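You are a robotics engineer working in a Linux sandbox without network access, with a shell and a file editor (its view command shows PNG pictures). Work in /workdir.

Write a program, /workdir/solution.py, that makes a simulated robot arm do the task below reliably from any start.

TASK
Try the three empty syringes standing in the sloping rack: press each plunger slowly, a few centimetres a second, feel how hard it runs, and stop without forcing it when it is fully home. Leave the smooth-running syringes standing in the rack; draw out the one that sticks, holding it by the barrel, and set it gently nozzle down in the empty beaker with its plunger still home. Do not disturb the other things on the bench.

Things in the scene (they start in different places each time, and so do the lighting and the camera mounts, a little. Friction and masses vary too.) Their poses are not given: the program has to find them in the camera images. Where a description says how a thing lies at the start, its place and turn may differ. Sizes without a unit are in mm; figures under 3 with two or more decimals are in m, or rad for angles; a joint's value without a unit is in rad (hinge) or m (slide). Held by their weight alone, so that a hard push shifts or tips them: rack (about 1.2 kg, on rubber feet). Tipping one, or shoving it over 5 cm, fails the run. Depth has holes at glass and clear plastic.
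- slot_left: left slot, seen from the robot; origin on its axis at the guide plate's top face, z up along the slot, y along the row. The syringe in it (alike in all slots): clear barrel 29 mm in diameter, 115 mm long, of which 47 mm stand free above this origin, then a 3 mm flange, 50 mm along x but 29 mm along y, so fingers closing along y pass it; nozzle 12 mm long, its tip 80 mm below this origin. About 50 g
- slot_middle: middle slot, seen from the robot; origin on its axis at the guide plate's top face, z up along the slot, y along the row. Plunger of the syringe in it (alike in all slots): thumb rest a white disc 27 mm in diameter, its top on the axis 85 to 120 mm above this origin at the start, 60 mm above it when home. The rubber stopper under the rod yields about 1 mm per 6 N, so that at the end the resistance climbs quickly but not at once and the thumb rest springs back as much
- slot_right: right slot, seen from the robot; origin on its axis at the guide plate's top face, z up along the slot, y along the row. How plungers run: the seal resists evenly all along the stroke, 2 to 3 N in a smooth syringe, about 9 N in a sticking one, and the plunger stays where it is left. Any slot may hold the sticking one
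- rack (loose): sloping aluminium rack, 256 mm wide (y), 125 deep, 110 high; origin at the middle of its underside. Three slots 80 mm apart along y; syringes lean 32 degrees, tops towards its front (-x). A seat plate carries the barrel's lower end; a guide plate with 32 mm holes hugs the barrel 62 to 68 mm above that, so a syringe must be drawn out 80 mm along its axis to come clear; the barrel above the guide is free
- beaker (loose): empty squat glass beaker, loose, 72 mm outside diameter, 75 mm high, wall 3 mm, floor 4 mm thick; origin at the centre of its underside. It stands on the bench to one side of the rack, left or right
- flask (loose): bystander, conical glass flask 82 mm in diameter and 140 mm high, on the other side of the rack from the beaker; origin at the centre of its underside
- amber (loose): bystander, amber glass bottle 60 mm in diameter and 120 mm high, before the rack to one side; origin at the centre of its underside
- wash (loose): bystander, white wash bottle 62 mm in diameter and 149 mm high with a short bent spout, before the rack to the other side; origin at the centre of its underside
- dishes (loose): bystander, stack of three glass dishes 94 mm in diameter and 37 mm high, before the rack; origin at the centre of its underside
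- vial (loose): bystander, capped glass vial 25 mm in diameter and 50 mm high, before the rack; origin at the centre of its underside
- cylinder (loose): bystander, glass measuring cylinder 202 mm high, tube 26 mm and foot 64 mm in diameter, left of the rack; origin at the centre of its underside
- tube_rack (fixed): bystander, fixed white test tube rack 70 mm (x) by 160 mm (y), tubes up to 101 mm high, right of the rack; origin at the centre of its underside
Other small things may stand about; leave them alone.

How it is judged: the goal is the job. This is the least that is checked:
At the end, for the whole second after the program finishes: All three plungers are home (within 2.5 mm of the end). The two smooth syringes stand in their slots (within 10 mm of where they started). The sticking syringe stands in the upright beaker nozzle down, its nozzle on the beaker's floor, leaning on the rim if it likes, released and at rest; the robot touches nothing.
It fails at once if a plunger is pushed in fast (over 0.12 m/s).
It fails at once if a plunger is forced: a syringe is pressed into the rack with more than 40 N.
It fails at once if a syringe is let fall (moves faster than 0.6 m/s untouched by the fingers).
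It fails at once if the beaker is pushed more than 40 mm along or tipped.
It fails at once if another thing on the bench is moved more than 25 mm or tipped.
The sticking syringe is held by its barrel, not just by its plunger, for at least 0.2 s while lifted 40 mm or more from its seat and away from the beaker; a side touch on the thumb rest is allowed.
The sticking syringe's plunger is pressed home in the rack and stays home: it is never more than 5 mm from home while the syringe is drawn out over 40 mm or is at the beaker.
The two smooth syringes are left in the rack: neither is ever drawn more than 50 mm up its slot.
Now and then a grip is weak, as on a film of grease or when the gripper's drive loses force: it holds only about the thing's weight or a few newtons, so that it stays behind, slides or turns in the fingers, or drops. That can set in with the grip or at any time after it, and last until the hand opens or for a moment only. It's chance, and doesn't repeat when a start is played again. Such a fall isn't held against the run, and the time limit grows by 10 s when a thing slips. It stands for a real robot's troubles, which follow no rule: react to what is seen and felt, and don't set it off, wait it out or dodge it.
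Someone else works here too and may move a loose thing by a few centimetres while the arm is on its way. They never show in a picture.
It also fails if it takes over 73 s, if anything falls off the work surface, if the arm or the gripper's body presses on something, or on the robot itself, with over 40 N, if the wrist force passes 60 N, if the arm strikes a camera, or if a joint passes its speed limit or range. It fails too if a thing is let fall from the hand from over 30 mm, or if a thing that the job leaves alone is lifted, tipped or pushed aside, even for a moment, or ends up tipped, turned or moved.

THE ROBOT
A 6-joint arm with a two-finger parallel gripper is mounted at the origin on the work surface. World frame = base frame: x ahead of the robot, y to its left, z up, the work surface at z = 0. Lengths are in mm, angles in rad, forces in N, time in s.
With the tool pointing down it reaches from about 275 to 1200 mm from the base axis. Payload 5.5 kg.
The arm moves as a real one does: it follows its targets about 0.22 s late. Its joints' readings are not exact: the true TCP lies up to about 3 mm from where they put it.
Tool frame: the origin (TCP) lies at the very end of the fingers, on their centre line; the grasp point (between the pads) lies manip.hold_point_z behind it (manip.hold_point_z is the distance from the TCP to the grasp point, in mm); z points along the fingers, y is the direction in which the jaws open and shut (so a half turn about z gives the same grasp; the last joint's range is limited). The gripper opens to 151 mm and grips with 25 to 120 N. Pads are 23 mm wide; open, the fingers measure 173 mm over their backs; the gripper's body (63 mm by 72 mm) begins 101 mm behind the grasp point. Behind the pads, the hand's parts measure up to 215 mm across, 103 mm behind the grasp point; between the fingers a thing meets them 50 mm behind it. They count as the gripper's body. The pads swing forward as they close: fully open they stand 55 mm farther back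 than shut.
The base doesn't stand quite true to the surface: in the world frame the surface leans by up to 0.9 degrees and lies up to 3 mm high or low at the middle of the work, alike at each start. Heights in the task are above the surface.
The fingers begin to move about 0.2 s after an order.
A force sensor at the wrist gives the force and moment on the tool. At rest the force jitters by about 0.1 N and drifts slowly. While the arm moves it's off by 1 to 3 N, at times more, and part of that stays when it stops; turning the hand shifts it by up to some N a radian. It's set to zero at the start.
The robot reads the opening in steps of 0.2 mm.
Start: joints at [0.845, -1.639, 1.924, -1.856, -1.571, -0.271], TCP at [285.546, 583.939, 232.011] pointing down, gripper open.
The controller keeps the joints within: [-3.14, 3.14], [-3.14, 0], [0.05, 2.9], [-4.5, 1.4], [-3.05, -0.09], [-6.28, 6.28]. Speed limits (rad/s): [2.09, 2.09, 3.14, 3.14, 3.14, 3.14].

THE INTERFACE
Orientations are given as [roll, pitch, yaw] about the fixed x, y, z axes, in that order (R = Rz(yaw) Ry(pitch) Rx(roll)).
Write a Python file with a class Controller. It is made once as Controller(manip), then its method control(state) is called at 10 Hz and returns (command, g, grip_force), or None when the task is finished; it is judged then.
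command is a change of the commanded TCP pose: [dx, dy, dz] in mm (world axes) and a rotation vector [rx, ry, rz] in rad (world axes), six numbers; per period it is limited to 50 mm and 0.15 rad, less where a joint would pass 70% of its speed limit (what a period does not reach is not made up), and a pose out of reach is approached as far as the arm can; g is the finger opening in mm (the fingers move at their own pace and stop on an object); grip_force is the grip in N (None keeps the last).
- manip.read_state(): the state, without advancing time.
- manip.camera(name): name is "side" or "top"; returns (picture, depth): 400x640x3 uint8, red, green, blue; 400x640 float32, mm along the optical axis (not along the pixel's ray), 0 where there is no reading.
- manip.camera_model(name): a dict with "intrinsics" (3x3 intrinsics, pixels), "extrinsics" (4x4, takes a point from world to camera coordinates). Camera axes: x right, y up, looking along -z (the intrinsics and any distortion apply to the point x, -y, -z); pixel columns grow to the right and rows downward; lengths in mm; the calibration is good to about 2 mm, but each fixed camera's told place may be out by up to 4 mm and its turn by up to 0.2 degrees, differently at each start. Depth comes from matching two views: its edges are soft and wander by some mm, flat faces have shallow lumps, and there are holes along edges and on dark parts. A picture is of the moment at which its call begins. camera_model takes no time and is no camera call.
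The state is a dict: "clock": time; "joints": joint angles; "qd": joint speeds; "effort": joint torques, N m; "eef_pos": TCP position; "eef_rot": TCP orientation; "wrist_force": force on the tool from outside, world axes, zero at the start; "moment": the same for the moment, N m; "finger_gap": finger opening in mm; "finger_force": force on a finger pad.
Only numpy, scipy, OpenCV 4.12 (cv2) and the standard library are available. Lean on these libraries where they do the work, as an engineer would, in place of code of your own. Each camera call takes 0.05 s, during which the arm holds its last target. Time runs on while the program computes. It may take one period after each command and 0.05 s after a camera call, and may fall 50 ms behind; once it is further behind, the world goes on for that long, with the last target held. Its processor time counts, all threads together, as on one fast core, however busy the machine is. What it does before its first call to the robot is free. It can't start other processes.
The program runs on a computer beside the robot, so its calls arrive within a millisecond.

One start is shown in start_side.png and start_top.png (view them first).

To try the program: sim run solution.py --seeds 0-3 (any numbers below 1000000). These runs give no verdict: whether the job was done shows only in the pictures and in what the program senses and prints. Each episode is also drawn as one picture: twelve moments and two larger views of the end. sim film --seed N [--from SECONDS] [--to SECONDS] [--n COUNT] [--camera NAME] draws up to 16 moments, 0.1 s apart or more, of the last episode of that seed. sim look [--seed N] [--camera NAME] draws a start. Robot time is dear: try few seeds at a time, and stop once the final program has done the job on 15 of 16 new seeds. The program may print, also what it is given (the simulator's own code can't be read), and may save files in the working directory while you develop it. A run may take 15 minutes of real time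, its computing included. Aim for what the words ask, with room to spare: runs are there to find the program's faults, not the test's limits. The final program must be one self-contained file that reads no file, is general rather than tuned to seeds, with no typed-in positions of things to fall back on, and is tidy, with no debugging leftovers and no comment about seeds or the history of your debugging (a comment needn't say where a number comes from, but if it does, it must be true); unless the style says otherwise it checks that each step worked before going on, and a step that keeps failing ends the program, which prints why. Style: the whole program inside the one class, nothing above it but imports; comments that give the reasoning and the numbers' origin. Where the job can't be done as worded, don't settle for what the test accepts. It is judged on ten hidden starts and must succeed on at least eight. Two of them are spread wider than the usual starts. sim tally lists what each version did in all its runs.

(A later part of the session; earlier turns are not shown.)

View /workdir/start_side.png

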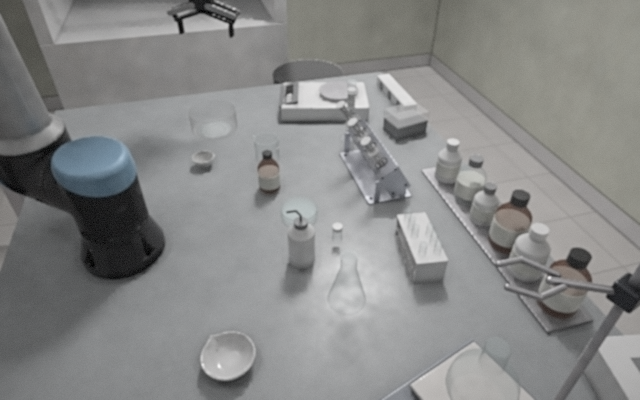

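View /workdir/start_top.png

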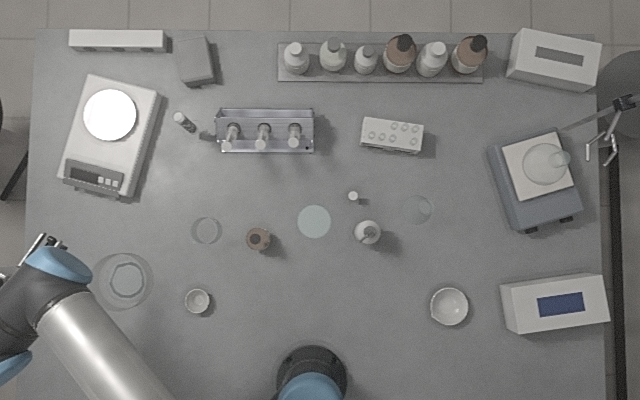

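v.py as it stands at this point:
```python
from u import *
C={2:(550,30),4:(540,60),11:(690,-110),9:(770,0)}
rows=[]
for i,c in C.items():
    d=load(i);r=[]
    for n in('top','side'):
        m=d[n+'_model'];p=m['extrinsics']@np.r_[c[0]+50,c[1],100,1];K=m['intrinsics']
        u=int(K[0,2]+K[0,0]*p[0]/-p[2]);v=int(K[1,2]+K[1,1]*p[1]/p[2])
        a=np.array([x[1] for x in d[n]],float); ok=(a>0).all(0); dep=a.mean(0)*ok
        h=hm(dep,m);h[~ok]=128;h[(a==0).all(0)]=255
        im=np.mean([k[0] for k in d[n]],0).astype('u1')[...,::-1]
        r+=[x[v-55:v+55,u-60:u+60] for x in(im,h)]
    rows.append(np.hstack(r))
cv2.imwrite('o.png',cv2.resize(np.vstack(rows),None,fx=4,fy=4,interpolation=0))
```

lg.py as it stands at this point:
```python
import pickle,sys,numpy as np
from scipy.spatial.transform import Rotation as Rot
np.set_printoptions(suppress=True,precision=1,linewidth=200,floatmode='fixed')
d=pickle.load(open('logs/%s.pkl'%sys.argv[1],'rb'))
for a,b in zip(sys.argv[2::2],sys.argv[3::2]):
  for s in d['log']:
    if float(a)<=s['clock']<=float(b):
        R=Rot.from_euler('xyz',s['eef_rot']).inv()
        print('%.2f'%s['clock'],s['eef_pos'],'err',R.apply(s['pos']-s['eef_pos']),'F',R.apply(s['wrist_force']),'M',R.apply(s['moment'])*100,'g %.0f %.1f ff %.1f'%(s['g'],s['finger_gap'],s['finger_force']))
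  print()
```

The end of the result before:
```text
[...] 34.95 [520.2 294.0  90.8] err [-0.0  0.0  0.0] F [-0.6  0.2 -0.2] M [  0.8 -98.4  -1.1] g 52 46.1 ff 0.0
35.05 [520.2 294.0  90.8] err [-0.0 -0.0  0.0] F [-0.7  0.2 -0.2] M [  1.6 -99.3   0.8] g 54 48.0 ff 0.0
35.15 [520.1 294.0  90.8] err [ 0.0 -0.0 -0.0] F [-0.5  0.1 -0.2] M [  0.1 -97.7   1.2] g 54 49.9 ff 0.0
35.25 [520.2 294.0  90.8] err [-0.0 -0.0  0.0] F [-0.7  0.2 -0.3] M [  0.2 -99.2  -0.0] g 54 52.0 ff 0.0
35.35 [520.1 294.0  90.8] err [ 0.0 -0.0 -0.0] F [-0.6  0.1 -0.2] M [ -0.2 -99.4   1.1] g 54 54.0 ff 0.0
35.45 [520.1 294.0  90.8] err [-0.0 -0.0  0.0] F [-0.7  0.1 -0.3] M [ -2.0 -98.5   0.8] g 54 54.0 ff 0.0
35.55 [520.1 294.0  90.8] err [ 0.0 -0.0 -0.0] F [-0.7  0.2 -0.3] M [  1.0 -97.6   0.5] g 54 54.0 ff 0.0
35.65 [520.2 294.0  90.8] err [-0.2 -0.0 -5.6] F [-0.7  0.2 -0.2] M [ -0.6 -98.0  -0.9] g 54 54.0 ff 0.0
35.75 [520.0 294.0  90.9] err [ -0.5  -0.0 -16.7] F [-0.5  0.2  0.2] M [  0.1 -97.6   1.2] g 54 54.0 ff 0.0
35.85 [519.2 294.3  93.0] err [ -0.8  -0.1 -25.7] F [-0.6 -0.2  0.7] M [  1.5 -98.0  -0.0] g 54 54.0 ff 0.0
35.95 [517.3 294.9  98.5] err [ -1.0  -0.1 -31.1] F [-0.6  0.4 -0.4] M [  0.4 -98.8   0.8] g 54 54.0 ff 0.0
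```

```bash
cd /workdir; cat > vw.py <<'E'
import pickle,sys,numpy as np,cv2
rows=[]
t0=float(sys.argv[1]);ims=[]
for f in sys.argv[2:]:
    d=pickle.load(open('logs/%s.pkl'%f,'rb'))
    for v in d['views']:
        if v['t']<t0: continue
        dep=v['depth'].astype('f4');r,c=np.indices(dep.shape)
        z=v['eye'][2]+(np.dstack([c,r,c*0+1])@np.linalg.inv(v['matrix'][:,:3]).T)[...,2]*dep
        im=cv2.applyColorMap(np.clip((z+10)/400*255,0,255).astype('u1'),cv2.COLORMAP_TURBO);im[dep==0]=255
        p=v['matrix']@np.r_[v['state']['eef_pos']-[0,0,50],1];u,w=(p[:2]/p[2]).astype(int)
        im=cv2.resize(cv2.getRectSubPix(im,(140,140),(float(u),float(w))),None,fx=3,fy=3,interpolation=0)
        cv2.putText(im,'%s %.1f %s'%(f,v['t'],v['name']),(5,20),0,.6,(0,0,255),2);ims.append(im)
ims=ims[:16]
while len(ims)%4: ims.append(ims[0]*0)
cv2.imwrite('o.png',np.vstack([np.hstack(ims[i:i+4]) for i in range(0,len(ims),4)]))
E
python3 vw.py 25 95971 15845; sim tally
```

View /workdir/o.png

```text
version 1, grab.py: 1 runs, on seeds 0; peak wrist force 0 N, highest fall 0 mm, largest shift of a thing to be left alone 0 mm
version 2, grab.py: 11 runs, on seeds 1-11; peak wrist force 0 N, highest fall 0 mm, largest shift of a thing to be left alone 0 mm
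version 3, dev.py: 2 runs, on seeds 0-1; peak wrist force 20 N, highest fall 0 mm, largest shift of a thing to be left alone 4 mm
The program as it stands hasn't run.
```

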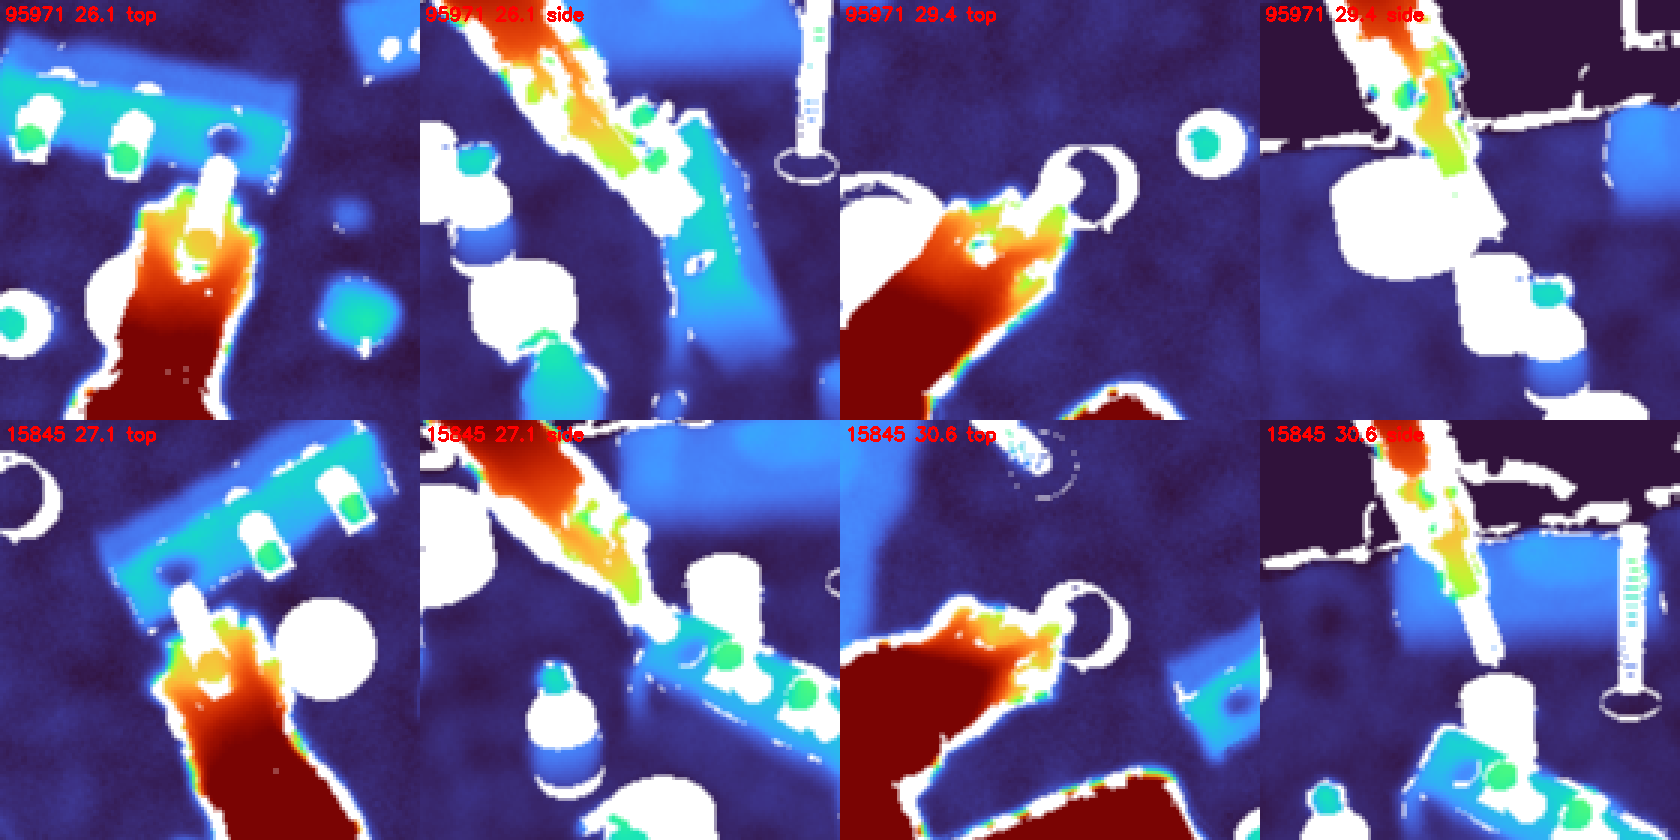

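```bash
cd /workdir; cat solution.py tail.txt > dev.py; cat >> dev.py <<'E'
    def run(self):
        self.pos, self.rot = self.tcp, self.tcp_rot
        p0,r0=self.pos,self.rot
        top, side = self.look("top", 4), self.look("side", 3)
        self.rack = self.find_rack(top); self.beaker = self.find_beaker(top)
        y=80.0*np.sign(self.beaker[1])
        yield from self.try_plunger(y)
        yield from self.take_from_rack(y)
        yield from self.move(self.pos+[0,0,60],self.rot)
        t=self.pos.copy(); t[:2]=[self.beaker[0]-150, self.beaker[1]*.6] if self.beaker[0]>500 else [self.beaker[0]+100,self.beaker[1]]
        yield from self.move(t,self.hand_at_slot(y)[0]*Rot.from_euler('y',-0.3))
        self.opening=60
        yield from self.wait(1.5)
        yield from self.move(p0,r0)
        yield from self.settle()
        self.look('top');self.look('side')
        _pk.dump([self.manip.camera(n) for n in('top','side')],open(self._f+'.rgb','wb'))
E
sim run dev.py --seeds 0-1 | grep -v score
```

```text
seed 0: ran (21.22 s, 0.07 s of it while the program computed)
  peaks (forces smoothed over 0.04 s; joint_speed as a share of its limit): {'wrist_N': 12.83, 'joint_speed': 0.22}
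  printed:
    /workdir/logs/95971.pkl
    [  2.7 s] track [0.    0.245 0.   ]
    [  6.4 s] slot 80.0: drag 2.9 home 60.8 push 11.2 ease 0.00
    [  7.8 s] track [0.    0.245 0.   ]
    [ 12.4 s] gap 27.456 shift 0.0
    [ 14.3 s] drawn
seed 1: ran (22.11 s, 0.06 s of it while the program computed)
  peaks (forces smoothed over 0.04 s; joint_speed as a share of its limit): {'wrist_N': 19.61, 'joint_speed': 0.49}
  printed:
    /workdir/logs/15845.pkl
    [  3.0 s] track [0.016 0.    0.002]
    [  7.0 s] slot 80.0: drag 8.9 home 59.5 push 18.1 ease 0.03
    [  8.4 s] track [ 0.114 -0.068  0.007]
    [ 13.1 s] gap 28.608 shift -2.5
    [ 15.1 s] drawn
seed 0 drawn, picture: /workdir/pics/film_16_0.png
seed 1 drawn, picture: /workdir/pics/film_16_1.png
2 run
```

```bash
cd /workdir; python3 lg.py 15845 12 17.5 | awk 'NR%2==0'; cat > v.py <<'E'
import pickle,numpy as np,cv2
rows=[]
for f in('95971','15845'):
    d=pickle.load(open('logs/%s.pkl'%f,'rb'));rgb=pickle.load(open('logs/%s.pkl.rgb'%f,'rb'));r=[]
    for v,c in zip(d['views'][-2:],rgb):
        dep=v['depth'].astype('f4');a,b=np.indices(dep.shape)
        z=v['eye'][2]+(np.dstack([b,a,b*0+1])@np.linalg.inv(v['matrix'][:,:3]).T)[...,2]*dep
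        im=cv2.applyColorMap(np.clip((z+10)/100*255,0,255).astype('u1'),cv2.COLORMAP_TURBO);im[dep==0]=255
        r+=[x[90:330,150:350] for x in(c[0][...,::-1],im)]
    rows.append(np.hstack(r))
cv2.imwrite('o.png',cv2.resize(np.vstack(rows),None,fx=2.5,fy=2.5,interpolation=0))
E
python3 v.py
```

View /workdir/o.png

```text
12.11 [457.8 128.3 103.0] err [-0.6  0.8  0.6] F [ 0.3  4.4 -4.5] M [-176.9 -131.9   -1.6] g 26 32.1 ff 2.2
12.31 [458.3 127.5 103.1] err [-0.7  0.4  0.6] F [ 0.2  1.6 -8.3] M [ -66.8 -138.9   -0.5] g 22 28.4 ff 13.3
12.51 [458.7 127.0 103.2] err [-0.8 -0.3  0.6] F [ 0.9  1.2 -2.6] M [ -28.7 -141.2   -0.3] g 20 27.3 ff 40.3
12.71 [458.3 127.1 102.4] err [-0.1 -0.1  0.1] F [ 0.2  1.0 -0.7] M [ -43.9 -142.7    0.3] g 20 28.6 ff 5.9
12.91 [458.3 127.1 102.4] err [-0.1 -0.1  0.1] F [ 0.1  0.8 -0.5] M [ -39.2 -143.8   -0.5] g 20 28.6 ff 5.8
13.11 [458.3 127.0 102.4] err [-0.3 -0.1 -4.3] F [ 0.1  0.7 -0.6] M [ -38.9 -143.6   -0.2] g 0 28.6 ff 5.8
13.31 [457.2 126.6 103.9] err [ -0.6  -0.0 -20.2] F [0.1 0.5 1.3] M [ -30.1 -156.1    0.5] g 0 28.6 ff 5.7
13.51 [452.0 123.5 113.5] err [ -0.8  -0.1 -26.4] F [-0.6 -0.1  0.6] M [   1.3 -168.1    0.6] g 0 27.3 ff 41.3
13.71 [444.5 119.1 127.5] err [ -0.9  -0.4 -27.6] F [-0.9 -0.2  0.7] M [   2.7 -169.3   -1.1] g 0 27.3 ff 41.3
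13.91 [436.5 114.5 142.4] err [ -1.0  -0.5 -27.8] F [-0.6  0.2  0.6] M [   0.9 -169.8    0.3] g 0 27.3 ff 41.3
14.11 [428.3 109.8 157.4] err [ -0.9  -0.5 -27.8] F [-0.4  0.2  0.4] M [   0.5 -168.3    0.4] g 0 27.3 ff 41.3
14.31 [420.1 105.2 172.3] err [ -0.9  -0.5 -27.8] F [-0.6  0.1  0.4] M [   1.6 -168.7   -0.3] g 0 27.3 ff 41.3
14.51 [411.9 100.7 187.2] err [ -0.4  -0.5 -14.7] F [-0.7 -0.6  0.7] M [   0.0 -169.5    0.2] g 0 27.3 ff 41.3
14.71 [406.7  97.9 196.9] err [-0.1 -0.4 -3.4] F [-0.5 -0.2  0.1] M [  -0.6 -167.5    0.7] g 0 27.3 ff 41.3
14.91 [405.3  97.5 199.2] err [ 0.0 -0.1 -0.6] F [-0.6 -0.2  0.3] M [   1.1 -167.0    0.9] g 0 27.3 ff 41.3
15.11 [405.0  97.4 199.6] err [ 3.0 -0.0 -5.3] F [-0.7  0.0  0.5] M [   1.0 -168.3   -0.1] g 0 27.3 ff 41.3
15.31 [404.9  97.5 202.2] err [ 13.8   0.1 -23.9] F [-1.3 -0.3  1.6] M [   1.4 -176.1    0.1] g 0 27.3 ff 41.3
15.51 [405.0  97.4 217.9] err [ 18.0   0.0 -31.1] F [-0.4 -0.4  0.9] M [   0.6 -171.3   -0.3] g 0 27.3 ff 41.3
15.71 [405.0  97.3 240.1] err [ 10.8  -4.3 -16.5] F [-1.0 -0.2  0.3] M [   1.0 -163.4    0.6] g 0 27.3 ff 41.3
15.91 [404.4  99.0 255.0] err [  6.8 -19.3  -1.6] F [-1.0  0.5  0.1] M [ -10.0 -169.8   -0.3] g 0 27.3 ff 41.4
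16.11 [400.6 110.0 258.5] err [  7.2 -24.7   2.3] F [-1.8  0.4  0.3] M [  -3.0 -155.6    0.6] g 0 27.3 ff 41.5
16.31 [396.1 125.7 259.2] err [  7.6 -25.7   2.8] F [-0.1 -0.4  0.5] M [  -1.7 -135.0    0.1] g 0 27.3 ff 41.5
16.51 [392.0 142.2 259.5] err [  7.6 -26.1   2.6] F [-1.4  0.1  0.6] M [  -1.5 -112.7    0.4] g 0 27.3 ff 41.5
16.71 [388.0 158.8 259.7] err [  4.3 -13.8   1.2] F [-0.2 -0.4  0.5] M [  4.8 -86.9   0.7] g 60 27.3 ff 41.5
16.91 [385.7 169.7 259.8] err [ 1.1 -3.2  0.3] F [ 0.2 -0.1  0.7] M [  8.0 -72.1  -0.6] g 60 27.3 ff 41.5
17.11 [385.2 172.5 259.8] err [ 0.2 -0.6  0.0] F [-0.2 -0.1 -0.2] M [  2.7 -69.2  -1.1] g 60 57.6 ff 0.0
17.31 [385.2 173.0 259.8] err [ 0.0 -0.1  0.0] F [-0.2 -0.1  0.1] M [  1.1 -69.2  -0.3] g 60 59.9 ff 0.0
```

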